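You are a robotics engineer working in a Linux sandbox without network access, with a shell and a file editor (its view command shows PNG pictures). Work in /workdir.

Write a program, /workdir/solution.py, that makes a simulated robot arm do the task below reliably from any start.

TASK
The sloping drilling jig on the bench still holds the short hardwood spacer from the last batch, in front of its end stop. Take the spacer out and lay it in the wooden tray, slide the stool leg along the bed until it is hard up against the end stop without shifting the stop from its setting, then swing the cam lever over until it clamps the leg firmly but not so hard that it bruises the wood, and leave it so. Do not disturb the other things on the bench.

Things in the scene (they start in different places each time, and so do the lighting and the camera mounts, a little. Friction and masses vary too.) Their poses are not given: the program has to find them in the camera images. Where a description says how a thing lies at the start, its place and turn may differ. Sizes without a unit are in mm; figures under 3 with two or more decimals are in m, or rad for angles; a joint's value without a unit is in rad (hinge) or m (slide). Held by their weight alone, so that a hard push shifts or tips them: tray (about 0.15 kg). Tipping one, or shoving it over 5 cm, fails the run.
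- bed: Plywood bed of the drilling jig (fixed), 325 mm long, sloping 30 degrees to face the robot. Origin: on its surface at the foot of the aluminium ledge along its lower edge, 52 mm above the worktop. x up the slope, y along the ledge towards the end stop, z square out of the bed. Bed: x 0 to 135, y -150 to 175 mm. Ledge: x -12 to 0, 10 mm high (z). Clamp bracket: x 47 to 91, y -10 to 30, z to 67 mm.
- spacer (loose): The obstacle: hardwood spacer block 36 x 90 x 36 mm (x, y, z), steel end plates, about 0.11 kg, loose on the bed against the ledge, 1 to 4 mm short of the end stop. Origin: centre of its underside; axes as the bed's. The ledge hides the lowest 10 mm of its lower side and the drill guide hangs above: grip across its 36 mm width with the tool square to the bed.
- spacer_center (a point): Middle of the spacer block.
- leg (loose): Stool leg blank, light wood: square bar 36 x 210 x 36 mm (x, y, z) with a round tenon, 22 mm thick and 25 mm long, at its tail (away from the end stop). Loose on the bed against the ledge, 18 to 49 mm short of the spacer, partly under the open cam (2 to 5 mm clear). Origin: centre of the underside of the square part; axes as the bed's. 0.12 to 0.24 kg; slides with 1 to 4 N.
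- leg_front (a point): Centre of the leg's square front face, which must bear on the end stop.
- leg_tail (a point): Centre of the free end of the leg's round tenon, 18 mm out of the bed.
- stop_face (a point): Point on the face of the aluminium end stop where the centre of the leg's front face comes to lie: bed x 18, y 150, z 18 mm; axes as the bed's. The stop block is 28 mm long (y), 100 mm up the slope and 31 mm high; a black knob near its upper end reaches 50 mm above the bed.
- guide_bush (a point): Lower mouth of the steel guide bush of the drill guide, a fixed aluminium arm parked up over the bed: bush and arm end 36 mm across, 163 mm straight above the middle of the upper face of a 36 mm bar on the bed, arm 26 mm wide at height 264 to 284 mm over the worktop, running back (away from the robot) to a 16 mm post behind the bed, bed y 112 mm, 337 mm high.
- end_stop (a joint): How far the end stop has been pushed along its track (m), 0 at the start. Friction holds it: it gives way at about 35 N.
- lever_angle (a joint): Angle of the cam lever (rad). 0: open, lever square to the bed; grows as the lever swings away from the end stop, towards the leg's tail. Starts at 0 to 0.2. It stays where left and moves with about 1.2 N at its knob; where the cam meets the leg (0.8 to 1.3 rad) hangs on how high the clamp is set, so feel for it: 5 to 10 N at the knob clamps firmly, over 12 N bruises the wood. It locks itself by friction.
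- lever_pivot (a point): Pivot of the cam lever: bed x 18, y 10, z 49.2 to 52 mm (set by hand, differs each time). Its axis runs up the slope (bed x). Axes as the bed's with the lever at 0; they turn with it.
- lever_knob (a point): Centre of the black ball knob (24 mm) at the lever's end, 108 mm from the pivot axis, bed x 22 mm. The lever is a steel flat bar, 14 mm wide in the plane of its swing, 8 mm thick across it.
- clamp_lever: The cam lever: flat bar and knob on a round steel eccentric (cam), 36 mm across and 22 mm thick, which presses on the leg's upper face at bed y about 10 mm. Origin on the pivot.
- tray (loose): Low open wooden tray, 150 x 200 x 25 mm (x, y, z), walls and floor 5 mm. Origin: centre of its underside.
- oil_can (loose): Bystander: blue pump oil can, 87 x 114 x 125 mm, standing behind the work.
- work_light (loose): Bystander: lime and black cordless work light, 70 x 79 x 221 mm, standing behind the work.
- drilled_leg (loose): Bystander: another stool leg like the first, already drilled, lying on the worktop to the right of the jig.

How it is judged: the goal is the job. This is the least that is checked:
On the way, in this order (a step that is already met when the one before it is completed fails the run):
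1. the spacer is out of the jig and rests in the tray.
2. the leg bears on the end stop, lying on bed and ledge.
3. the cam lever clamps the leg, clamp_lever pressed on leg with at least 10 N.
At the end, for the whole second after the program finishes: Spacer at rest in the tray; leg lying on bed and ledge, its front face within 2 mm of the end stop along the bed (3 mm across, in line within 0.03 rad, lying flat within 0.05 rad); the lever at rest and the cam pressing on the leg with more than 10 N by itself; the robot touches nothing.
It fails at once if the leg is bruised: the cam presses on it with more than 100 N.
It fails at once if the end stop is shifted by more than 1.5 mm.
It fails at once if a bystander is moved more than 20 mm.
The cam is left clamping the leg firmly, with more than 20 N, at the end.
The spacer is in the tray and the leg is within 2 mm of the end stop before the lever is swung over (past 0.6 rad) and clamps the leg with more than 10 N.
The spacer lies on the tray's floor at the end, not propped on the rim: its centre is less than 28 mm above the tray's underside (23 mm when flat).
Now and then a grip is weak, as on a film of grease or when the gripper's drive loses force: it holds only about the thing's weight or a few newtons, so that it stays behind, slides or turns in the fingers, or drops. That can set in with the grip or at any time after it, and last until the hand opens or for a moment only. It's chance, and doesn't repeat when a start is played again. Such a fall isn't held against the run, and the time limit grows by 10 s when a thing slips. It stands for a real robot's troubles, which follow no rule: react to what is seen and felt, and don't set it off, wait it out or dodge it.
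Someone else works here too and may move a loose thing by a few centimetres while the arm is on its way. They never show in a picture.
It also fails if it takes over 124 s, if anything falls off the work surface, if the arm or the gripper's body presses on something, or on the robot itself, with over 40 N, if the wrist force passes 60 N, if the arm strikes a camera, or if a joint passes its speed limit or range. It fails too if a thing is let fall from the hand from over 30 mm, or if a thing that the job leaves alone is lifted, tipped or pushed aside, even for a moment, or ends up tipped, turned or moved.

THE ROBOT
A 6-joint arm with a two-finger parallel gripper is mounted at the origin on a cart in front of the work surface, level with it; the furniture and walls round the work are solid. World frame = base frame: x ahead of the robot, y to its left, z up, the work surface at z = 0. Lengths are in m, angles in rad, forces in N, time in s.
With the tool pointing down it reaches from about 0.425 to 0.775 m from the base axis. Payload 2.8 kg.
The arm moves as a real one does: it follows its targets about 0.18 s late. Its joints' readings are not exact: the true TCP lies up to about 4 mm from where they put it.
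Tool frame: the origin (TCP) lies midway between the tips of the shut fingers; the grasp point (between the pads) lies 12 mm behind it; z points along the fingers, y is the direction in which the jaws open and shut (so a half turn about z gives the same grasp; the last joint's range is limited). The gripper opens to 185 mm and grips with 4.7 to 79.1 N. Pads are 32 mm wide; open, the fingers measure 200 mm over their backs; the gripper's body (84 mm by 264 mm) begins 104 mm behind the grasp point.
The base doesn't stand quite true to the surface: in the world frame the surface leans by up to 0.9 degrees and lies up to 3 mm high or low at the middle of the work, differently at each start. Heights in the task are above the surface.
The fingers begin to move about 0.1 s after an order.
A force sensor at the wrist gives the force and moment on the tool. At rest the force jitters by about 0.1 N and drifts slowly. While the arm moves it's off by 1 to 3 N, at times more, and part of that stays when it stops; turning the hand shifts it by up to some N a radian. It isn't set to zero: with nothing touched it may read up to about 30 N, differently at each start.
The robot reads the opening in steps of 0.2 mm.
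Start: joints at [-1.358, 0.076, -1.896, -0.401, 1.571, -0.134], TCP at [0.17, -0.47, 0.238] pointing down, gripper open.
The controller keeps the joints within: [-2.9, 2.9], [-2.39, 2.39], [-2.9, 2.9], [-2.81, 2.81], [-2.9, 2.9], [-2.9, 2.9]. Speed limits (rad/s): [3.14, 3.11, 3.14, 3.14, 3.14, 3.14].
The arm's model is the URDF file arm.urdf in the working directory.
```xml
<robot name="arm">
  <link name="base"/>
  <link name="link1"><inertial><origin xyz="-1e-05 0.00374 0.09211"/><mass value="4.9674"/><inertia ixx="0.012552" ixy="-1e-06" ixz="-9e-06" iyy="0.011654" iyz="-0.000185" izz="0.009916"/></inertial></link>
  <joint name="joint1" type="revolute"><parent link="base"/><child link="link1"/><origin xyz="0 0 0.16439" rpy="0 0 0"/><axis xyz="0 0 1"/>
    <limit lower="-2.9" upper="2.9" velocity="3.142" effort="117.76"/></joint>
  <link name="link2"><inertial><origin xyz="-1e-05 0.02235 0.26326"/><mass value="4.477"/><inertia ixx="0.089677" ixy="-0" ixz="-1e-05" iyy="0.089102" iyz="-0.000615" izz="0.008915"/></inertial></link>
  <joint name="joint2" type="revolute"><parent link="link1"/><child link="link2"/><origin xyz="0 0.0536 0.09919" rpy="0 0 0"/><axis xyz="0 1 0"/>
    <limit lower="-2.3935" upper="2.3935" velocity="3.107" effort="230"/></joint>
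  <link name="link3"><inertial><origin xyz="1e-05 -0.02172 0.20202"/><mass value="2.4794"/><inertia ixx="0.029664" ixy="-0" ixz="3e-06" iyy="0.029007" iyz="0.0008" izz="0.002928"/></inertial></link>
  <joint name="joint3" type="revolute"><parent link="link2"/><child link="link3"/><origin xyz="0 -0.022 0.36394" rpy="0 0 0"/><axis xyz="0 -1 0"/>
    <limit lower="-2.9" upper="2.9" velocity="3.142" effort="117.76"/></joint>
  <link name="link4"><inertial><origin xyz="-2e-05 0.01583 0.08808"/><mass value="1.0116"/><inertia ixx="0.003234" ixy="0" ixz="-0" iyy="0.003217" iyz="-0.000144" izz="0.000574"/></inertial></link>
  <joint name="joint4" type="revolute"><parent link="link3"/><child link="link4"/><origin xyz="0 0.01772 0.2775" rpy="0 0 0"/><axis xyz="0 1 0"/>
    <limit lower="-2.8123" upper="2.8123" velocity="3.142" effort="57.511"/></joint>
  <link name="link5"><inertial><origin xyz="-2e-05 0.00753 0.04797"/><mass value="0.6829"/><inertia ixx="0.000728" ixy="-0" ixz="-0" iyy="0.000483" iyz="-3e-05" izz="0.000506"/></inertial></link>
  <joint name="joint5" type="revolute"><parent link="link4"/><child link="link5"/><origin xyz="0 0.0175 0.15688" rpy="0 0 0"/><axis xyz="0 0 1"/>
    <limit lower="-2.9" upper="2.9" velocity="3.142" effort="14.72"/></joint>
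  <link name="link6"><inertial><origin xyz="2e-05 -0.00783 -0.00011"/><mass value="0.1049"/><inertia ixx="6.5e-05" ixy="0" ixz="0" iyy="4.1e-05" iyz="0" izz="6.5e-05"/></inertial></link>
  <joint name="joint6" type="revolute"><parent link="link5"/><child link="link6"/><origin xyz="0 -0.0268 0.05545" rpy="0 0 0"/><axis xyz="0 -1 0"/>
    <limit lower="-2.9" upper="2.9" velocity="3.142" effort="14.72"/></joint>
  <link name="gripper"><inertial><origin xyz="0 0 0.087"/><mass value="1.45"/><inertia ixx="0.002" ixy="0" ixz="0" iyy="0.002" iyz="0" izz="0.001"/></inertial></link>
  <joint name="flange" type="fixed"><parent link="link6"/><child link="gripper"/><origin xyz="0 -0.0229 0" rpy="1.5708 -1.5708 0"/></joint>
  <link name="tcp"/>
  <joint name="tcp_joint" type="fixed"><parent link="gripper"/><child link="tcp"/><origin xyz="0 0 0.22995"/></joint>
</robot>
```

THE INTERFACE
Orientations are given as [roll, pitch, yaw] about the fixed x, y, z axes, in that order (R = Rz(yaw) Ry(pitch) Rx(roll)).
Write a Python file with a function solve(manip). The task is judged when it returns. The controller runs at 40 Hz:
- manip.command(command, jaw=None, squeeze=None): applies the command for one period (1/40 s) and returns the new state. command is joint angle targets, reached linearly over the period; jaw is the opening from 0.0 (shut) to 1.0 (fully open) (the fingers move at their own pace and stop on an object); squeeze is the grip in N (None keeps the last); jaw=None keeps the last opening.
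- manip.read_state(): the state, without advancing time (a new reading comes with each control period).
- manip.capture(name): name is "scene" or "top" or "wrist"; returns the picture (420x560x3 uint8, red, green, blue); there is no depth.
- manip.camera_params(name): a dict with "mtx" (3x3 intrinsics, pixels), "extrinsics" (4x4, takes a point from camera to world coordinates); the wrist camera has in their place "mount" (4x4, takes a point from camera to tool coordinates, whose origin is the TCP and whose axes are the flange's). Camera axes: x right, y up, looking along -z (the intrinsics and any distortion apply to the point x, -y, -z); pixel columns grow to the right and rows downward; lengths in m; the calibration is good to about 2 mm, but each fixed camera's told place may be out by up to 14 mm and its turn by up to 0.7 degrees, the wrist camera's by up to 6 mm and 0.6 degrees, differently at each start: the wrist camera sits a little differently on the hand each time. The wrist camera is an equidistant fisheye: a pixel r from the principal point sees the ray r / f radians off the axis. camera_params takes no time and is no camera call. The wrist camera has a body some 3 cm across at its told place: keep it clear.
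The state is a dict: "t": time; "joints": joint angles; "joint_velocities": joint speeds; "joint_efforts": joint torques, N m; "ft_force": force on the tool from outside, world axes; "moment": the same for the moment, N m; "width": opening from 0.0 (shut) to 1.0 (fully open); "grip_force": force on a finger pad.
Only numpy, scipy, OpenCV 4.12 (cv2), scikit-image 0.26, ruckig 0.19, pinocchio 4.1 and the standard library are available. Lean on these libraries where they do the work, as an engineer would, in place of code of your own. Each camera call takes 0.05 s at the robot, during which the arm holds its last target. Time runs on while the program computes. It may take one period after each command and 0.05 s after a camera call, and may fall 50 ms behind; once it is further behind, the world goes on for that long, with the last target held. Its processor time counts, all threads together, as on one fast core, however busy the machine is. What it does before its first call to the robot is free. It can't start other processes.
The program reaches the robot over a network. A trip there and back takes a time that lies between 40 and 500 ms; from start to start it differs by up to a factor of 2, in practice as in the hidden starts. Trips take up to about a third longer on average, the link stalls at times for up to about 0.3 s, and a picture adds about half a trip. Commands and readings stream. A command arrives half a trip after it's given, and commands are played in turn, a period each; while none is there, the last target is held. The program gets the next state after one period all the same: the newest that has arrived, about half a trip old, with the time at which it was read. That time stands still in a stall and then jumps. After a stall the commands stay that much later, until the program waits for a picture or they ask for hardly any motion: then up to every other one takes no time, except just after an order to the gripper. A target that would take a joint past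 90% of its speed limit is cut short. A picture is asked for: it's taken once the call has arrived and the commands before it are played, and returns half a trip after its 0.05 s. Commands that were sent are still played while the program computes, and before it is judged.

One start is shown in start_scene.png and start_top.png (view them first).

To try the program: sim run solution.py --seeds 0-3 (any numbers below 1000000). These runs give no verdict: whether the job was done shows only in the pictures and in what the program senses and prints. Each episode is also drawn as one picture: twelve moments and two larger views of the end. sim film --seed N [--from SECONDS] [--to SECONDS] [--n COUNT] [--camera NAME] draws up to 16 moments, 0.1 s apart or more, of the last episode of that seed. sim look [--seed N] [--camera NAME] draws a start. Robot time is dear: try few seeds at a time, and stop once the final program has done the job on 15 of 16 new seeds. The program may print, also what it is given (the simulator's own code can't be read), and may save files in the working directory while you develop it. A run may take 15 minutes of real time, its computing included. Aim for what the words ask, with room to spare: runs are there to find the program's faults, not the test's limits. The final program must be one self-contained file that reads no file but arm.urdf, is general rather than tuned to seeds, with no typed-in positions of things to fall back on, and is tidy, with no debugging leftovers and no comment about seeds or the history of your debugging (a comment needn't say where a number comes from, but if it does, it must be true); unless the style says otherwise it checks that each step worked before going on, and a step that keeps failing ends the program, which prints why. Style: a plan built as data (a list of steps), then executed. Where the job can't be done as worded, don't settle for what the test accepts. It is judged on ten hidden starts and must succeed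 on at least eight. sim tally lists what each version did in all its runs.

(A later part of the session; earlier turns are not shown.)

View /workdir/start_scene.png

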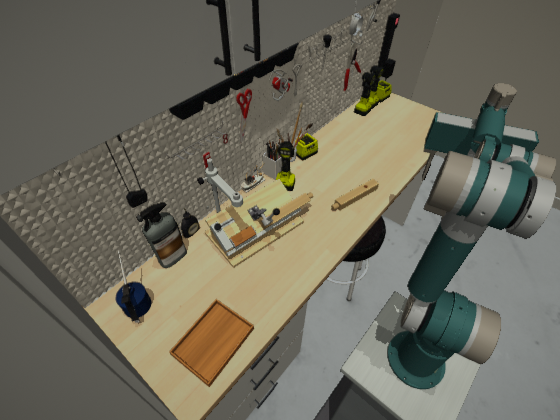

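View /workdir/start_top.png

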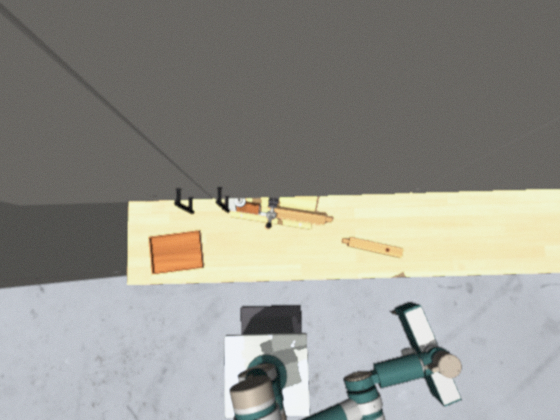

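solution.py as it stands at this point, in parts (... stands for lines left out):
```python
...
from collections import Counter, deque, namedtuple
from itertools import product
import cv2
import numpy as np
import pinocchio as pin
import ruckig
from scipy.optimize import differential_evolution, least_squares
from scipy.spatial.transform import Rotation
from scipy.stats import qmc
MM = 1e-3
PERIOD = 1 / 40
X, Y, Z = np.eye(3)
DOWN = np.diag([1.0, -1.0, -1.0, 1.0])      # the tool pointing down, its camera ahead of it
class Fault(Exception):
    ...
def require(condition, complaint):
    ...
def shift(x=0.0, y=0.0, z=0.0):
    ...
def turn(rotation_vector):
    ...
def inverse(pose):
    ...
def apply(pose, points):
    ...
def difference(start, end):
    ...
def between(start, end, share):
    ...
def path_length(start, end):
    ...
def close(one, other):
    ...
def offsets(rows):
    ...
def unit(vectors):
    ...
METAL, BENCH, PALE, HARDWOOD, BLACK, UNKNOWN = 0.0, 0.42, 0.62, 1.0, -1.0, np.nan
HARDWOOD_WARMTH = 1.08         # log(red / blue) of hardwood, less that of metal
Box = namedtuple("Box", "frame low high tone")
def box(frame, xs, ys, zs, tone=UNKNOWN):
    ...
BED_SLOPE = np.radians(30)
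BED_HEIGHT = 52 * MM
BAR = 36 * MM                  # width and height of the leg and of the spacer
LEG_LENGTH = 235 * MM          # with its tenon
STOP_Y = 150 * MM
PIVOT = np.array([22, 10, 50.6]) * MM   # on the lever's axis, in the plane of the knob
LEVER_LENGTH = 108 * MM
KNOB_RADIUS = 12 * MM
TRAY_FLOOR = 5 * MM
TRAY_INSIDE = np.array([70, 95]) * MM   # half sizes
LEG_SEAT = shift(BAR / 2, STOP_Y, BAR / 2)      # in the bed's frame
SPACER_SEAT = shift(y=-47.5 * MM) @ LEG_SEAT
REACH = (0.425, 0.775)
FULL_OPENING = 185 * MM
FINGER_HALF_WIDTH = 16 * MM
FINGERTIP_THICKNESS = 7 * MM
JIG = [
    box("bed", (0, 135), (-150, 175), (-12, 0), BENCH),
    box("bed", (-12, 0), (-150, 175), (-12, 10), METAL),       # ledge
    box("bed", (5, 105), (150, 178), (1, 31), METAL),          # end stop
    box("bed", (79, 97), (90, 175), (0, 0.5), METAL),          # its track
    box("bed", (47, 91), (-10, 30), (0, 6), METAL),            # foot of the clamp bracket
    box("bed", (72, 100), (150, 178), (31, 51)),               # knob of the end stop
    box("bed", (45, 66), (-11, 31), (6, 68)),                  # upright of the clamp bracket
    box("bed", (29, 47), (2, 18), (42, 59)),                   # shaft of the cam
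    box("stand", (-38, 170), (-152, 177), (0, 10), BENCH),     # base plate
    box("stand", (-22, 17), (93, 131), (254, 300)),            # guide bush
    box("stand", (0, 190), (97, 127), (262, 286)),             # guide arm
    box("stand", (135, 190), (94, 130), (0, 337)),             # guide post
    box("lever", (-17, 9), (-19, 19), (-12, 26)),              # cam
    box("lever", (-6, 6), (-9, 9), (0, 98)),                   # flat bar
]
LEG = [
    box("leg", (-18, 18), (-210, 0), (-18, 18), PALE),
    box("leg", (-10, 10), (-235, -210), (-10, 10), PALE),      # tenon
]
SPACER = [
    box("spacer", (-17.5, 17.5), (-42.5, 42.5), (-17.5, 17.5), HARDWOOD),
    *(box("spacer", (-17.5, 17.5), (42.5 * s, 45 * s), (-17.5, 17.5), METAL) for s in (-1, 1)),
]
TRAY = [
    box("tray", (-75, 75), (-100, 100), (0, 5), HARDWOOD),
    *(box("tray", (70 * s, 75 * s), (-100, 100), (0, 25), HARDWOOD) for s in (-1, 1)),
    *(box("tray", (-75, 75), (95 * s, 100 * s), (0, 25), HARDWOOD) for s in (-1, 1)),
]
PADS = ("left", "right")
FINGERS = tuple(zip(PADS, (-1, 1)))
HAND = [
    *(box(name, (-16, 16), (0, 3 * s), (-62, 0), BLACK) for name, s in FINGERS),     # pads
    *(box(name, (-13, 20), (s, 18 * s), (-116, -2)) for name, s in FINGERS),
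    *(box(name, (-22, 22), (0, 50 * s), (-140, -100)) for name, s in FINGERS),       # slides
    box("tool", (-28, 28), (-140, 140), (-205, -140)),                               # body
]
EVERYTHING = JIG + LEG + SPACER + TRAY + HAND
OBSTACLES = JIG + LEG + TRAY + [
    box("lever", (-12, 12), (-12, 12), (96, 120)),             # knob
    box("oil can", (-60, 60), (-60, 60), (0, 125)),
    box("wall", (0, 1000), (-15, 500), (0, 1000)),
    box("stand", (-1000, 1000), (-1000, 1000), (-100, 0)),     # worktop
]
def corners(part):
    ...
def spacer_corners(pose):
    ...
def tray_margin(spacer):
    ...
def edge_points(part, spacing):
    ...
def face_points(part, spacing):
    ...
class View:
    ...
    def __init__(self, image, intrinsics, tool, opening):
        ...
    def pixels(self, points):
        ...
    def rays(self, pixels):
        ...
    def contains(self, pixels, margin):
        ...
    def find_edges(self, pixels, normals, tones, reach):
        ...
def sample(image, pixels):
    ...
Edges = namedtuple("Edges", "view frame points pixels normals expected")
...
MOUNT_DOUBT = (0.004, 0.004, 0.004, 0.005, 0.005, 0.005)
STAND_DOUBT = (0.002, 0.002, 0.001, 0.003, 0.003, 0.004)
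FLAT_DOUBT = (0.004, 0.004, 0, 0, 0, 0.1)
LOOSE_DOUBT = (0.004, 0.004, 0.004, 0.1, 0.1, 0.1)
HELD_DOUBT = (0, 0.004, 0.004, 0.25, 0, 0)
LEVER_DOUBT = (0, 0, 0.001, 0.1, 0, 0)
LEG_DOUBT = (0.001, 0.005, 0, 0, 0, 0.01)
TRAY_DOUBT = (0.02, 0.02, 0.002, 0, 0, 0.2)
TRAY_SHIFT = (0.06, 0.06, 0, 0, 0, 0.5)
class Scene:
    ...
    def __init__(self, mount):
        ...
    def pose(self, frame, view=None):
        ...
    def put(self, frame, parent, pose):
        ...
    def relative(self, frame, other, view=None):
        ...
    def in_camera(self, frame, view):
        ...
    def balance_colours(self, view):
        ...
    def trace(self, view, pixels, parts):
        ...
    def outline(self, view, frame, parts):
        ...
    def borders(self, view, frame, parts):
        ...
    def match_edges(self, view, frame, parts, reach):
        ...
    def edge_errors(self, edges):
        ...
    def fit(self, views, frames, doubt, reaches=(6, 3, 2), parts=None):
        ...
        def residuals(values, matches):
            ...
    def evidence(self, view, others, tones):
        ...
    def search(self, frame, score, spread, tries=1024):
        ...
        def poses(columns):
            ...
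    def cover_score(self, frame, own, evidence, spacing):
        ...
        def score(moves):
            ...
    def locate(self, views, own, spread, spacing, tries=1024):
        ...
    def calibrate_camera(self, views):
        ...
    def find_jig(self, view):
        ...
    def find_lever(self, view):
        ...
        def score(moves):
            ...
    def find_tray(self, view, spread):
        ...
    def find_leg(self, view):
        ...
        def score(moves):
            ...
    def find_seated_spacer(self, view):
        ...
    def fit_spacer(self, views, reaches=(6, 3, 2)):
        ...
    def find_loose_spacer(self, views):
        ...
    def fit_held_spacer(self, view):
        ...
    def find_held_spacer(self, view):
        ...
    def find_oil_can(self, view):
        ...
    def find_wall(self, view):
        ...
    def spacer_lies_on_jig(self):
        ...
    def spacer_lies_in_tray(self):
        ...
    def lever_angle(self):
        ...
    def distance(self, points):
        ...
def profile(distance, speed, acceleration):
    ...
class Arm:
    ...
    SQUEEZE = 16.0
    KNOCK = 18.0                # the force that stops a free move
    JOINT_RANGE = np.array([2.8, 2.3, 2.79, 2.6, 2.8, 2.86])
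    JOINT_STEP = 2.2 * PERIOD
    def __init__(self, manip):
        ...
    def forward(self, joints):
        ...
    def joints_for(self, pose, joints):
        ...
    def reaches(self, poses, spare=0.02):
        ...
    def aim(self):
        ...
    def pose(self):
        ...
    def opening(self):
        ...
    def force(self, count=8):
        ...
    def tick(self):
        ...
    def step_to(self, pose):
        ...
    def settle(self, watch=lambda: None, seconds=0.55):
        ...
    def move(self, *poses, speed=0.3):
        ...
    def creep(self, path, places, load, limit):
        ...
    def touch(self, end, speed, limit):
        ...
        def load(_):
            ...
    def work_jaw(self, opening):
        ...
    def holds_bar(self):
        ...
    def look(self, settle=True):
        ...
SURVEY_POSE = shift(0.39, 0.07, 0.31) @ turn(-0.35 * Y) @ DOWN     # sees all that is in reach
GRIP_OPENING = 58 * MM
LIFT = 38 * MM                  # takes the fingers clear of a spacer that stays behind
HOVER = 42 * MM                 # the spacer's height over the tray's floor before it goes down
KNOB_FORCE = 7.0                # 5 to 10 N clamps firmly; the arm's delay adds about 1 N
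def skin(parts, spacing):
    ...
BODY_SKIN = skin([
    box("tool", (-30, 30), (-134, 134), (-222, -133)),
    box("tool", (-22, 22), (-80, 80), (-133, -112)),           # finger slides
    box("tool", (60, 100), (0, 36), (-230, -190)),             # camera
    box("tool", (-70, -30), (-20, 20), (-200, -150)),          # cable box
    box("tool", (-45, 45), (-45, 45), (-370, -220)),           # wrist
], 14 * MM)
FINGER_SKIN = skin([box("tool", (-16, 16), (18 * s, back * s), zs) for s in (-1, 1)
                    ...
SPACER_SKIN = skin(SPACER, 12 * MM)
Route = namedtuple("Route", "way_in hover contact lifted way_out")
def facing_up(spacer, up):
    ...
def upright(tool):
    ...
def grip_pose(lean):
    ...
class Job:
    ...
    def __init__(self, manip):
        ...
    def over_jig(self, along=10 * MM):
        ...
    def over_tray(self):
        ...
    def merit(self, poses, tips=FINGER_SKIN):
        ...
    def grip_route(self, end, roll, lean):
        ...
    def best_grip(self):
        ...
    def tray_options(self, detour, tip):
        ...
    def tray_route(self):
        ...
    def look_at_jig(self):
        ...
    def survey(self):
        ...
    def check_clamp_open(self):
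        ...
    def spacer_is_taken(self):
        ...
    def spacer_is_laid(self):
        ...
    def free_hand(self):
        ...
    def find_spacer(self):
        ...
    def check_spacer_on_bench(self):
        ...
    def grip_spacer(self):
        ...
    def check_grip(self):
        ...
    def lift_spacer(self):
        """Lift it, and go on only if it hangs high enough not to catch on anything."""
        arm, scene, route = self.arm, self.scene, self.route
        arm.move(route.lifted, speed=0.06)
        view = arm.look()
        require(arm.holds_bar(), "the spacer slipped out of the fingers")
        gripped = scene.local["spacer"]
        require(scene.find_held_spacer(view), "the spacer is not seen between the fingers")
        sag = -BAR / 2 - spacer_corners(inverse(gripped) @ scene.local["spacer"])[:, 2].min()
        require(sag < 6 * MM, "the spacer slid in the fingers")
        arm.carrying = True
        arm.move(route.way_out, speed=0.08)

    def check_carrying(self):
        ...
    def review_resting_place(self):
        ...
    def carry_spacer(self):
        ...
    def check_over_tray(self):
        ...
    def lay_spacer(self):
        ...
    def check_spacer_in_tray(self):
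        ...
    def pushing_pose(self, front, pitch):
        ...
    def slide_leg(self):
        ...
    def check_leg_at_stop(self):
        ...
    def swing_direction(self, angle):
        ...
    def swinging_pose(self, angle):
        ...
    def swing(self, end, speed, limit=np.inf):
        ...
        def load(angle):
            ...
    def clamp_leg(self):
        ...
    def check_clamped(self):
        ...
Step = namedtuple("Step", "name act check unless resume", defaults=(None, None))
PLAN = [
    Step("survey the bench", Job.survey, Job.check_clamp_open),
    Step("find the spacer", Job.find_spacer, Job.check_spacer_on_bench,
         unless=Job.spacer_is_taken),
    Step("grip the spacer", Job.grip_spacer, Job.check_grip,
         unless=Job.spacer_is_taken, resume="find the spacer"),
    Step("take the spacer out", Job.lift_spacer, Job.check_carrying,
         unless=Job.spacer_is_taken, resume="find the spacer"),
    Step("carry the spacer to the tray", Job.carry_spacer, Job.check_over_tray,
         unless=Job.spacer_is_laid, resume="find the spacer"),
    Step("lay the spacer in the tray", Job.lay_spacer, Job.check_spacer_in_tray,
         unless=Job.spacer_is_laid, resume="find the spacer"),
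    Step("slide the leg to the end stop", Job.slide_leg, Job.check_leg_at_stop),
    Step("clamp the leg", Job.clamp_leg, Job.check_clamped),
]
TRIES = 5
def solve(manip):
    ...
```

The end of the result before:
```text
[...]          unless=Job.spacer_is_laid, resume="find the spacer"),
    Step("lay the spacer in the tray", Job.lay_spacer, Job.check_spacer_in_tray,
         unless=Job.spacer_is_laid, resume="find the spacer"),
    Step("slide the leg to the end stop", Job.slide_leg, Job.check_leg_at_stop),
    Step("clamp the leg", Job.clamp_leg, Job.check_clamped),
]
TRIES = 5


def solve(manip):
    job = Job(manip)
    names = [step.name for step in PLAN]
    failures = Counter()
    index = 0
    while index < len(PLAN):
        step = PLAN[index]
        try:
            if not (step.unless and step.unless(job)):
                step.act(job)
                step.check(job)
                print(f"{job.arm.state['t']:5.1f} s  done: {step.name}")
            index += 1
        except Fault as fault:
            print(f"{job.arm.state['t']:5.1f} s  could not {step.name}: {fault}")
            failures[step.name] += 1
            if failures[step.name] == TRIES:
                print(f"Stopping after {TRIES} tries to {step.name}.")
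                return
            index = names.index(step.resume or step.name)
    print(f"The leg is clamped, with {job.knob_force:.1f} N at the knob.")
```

```bash
cd /workdir && sed -i 's/require(sag < 6 \* MM/require(sag < 7 * MM/' solution.py && awk 'length>100' solution.py; python -m pyflakes solution.py 2>&1 | head; time sim run solution.py --seeds 200-203
```

```text
seed 200: ran (75.27 s, 1.88 s of it while the program computed)
  peaks (forces smoothed over 0.04 s; joint_speed as a share of its limit): {'wrist_N': 9.41, 'joint_speed': 0.66}
  printed:
      3.7 s  done: survey the bench
      3.7 s  done: find the spacer
     12.4 s  done: grip the spacer
     15.3 s  done: take the spacer out
     19.5 s  done: carry the spacer to the tray
     29.6 s  done: lay the spacer in the tray
     51.1 s  done: slide the leg to the end stop
     73.7 s  done: clamp the leg
    The leg is clamped, with 8.8 N at the knob.
seed 201: ran (74.06 s, 1.68 s of it while the program computed)
  peaks (forces smoothed over 0.04 s; joint_speed as a share of its limit): {'wrist_N': 10.32, 'joint_speed': 0.67}
  printed:
      4.1 s  done: survey the bench
      4.1 s  done: find the spacer
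     13.1 s  done: grip the spacer
     16.1 s  done: take the spacer out
     20.2 s  done: carry the spacer to the tray
     30.8 s  done: lay the spacer in the tray
     52.5 s  done: slide the leg to the end stop
     72.4 s  done: clamp the leg
    The leg is clamped, with 8.9 N at the knob.
seed 202: ran (76.34 s, 1.69 s of it while the program computed)
  peaks (forces smoothed over 0.04 s; joint_speed as a share of its limit): {'wrist_N': 8.72, 'joint_speed': 0.65}
  printed:
      4.2 s  done: survey the bench
      4.2 s  done: find the spacer
     13.1 s  done: grip the spacer
     15.9 s  done: take the spacer out
     19.8 s  done: carry the spacer to the tray
     30.6 s  done: lay the spacer in the tray
     52.1 s  done: slide the leg to the end stop
     74.7 s  done: clamp the leg
    The leg is clamped, with 7.9 N at the knob.
seed 203: ran (82.72 s, 2.35 s of it while the program computed)
  peaks (forces smoothed over 0.04 s; joint_speed as a share of its limit): {'wrist_N': 9.62, 'joint_speed': 0.64}; upsets: ['tray was moved 23 mm at 19.9 s']
  printed:
      4.4 s  done: survey the bench
      4.4 s  done: find the spacer
     14.2 s  done: grip the spacer
     17.7 s  done: take the spacer out
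     21.8 s  could not carry the spacer to the tray: the tray or the spacer has moved
     25.3 s  done: carry the spacer to the tray
     37.2 s  done: lay the spacer in the tray
     60.3 s  done: slide the leg to the end stop
     81.0 s  done: clamp the leg
    The leg is clamped, with 7.6 N at the knob.
seed 200 drawn, picture: /workdir/pics/film_38_200.png
seed 201 drawn, picture: /workdir/pics/film_38_201.png
seed 202 drawn, picture: /workdir/pics/film_38_202.png
seed 203 drawn, picture: /workdir/pics/film_38_203.png
4 run

real	1m1.987s
user	0m0.019s
sys	0m0.013s
```

View /workdir/pics/film_38_203.png

```bash
cd /workdir && sim run solution.py --seeds 204-207
```

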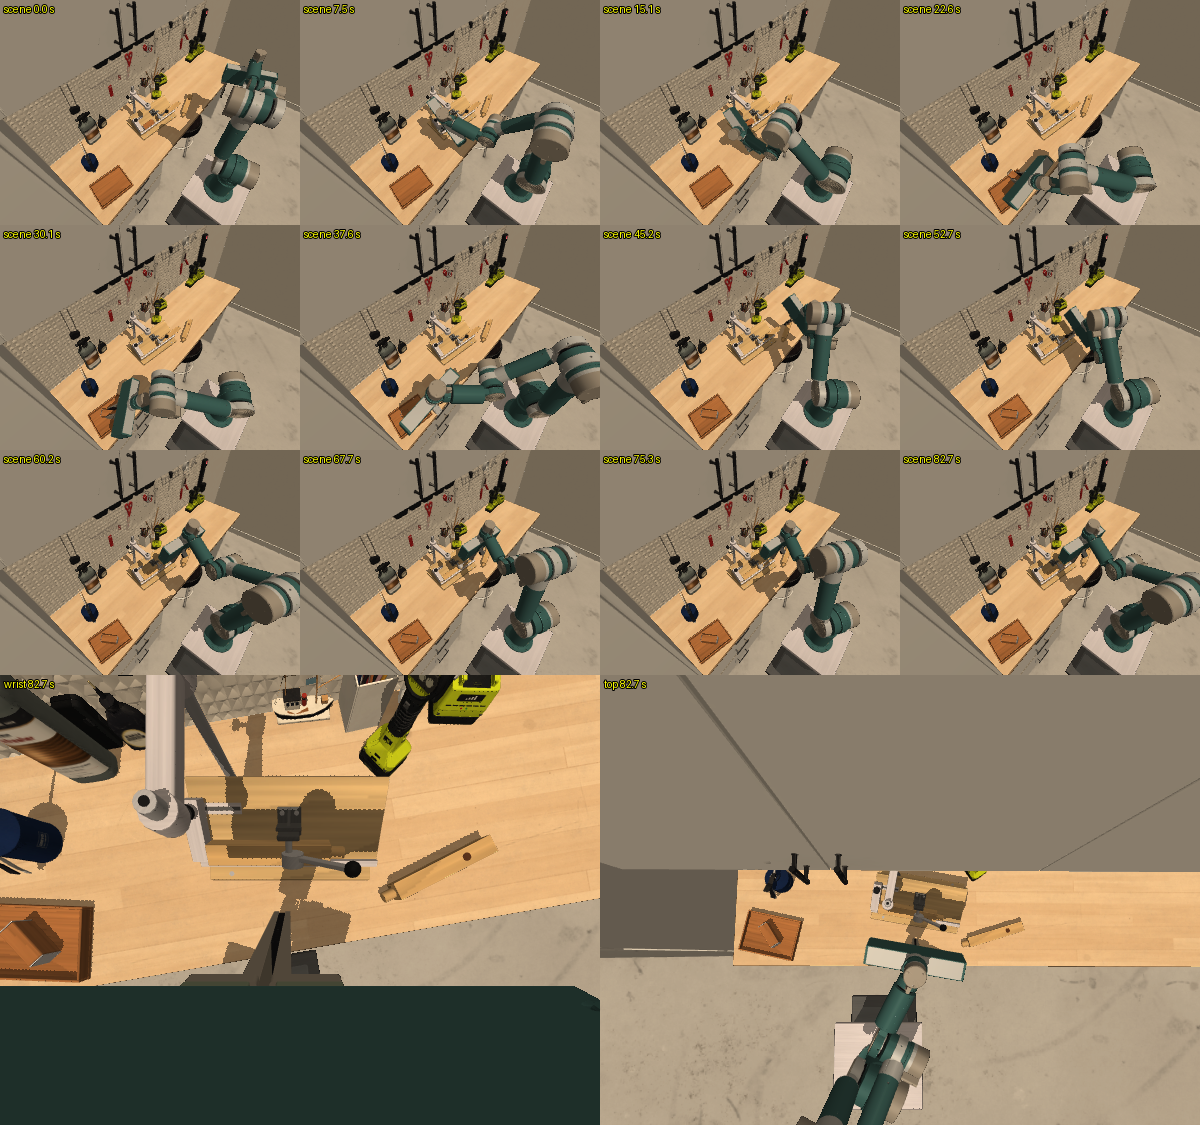

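```text
seed 204: ran (75.18 s, 1.6 s of it while the program computed)
  peaks (forces smoothed over 0.04 s; joint_speed as a share of its limit): {'wrist_N': 9.91, 'joint_speed': 0.66}
  printed:
      4.2 s  done: survey the bench
      4.2 s  done: find the spacer
     13.4 s  done: grip the spacer
     16.6 s  done: take the spacer out
     20.5 s  done: carry the spacer to the tray
     31.3 s  done: lay the spacer in the tray
     52.9 s  done: slide the leg to the end stop
     73.5 s  done: clamp the leg
    The leg is clamped, with 8.8 N at the knob.
seed 205: ran (77.23 s, 1.9 s of it while the program computed)
  peaks (forces smoothed over 0.04 s; joint_speed as a share of its limit): {'wrist_N': 7.82, 'joint_speed': 0.66}; upsets: ['tray was moved 21 mm at 6.9 s']
  printed:
      3.9 s  done: survey the bench
      3.9 s  done: find the spacer
     12.6 s  done: grip the spacer
     15.4 s  done: take the spacer out
     18.3 s  could not carry the spacer to the tray: the tray or the spacer has moved
     20.3 s  done: carry the spacer to the tray
     30.9 s  done: lay the spacer in the tray
     51.2 s  done: slide the leg to the end stop
     75.7 s  done: clamp the leg
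    The leg is clamped, with 6.8 N at the knob.
seed 206: ran (82.18 s, 1.87 s of it while the program computed)
  peaks (forces smoothed over 0.04 s; joint_speed as a share of its limit): {'wrist_N': 12.01, 'joint_speed': 0.64}; upsets: ['tray was moved 22 mm at 17.9 s']
  printed:
      4.0 s  done: survey the bench
      4.0 s  done: find the spacer
     13.3 s  done: grip the spacer
     16.4 s  done: take the spacer out
     20.1 s  could not carry the spacer to the tray: the tray or the spacer has moved
     22.3 s  done: carry the spacer to the tray
     33.2 s  done: lay the spacer in the tray
     54.5 s  done: slide the leg to the end stop
     80.5 s  done: clamp the leg
    The leg is clamped, with 8.1 N at the knob.
seed 207: ran (82.95 s, 2.12 s of it while the program computed)
  peaks (forces smoothed over 0.04 s; joint_speed as a share of its limit): {'wrist_N': 10.76, 'joint_speed': 0.61}; upsets: ['tray was moved 16 mm at 18.4 s']
  printed:
      4.5 s  done: survey the bench
      4.5 s  done: find the spacer
     13.7 s  done: grip the spacer
     17.0 s  done: take the spacer out
     20.8 s  could not carry the spacer to the tray: the tray or the spacer has moved
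     24.0 s  done: carry the spacer to the tray
     35.7 s  done: lay the spacer in the tray
     58.9 s  done: slide the leg to the end stop
     81.2 s  done: clamp the leg
    The leg is clamped, with 7.6 N at the knob.
seed 204 drawn, picture: /workdir/pics/film_42_204.png
seed 205 drawn, picture: /workdir/pics/film_42_205.png
seed 206 drawn, picture: /workdir/pics/film_42_206.png
seed 207 drawn, picture: /workdir/pics/film_42_207.png
4 run
```

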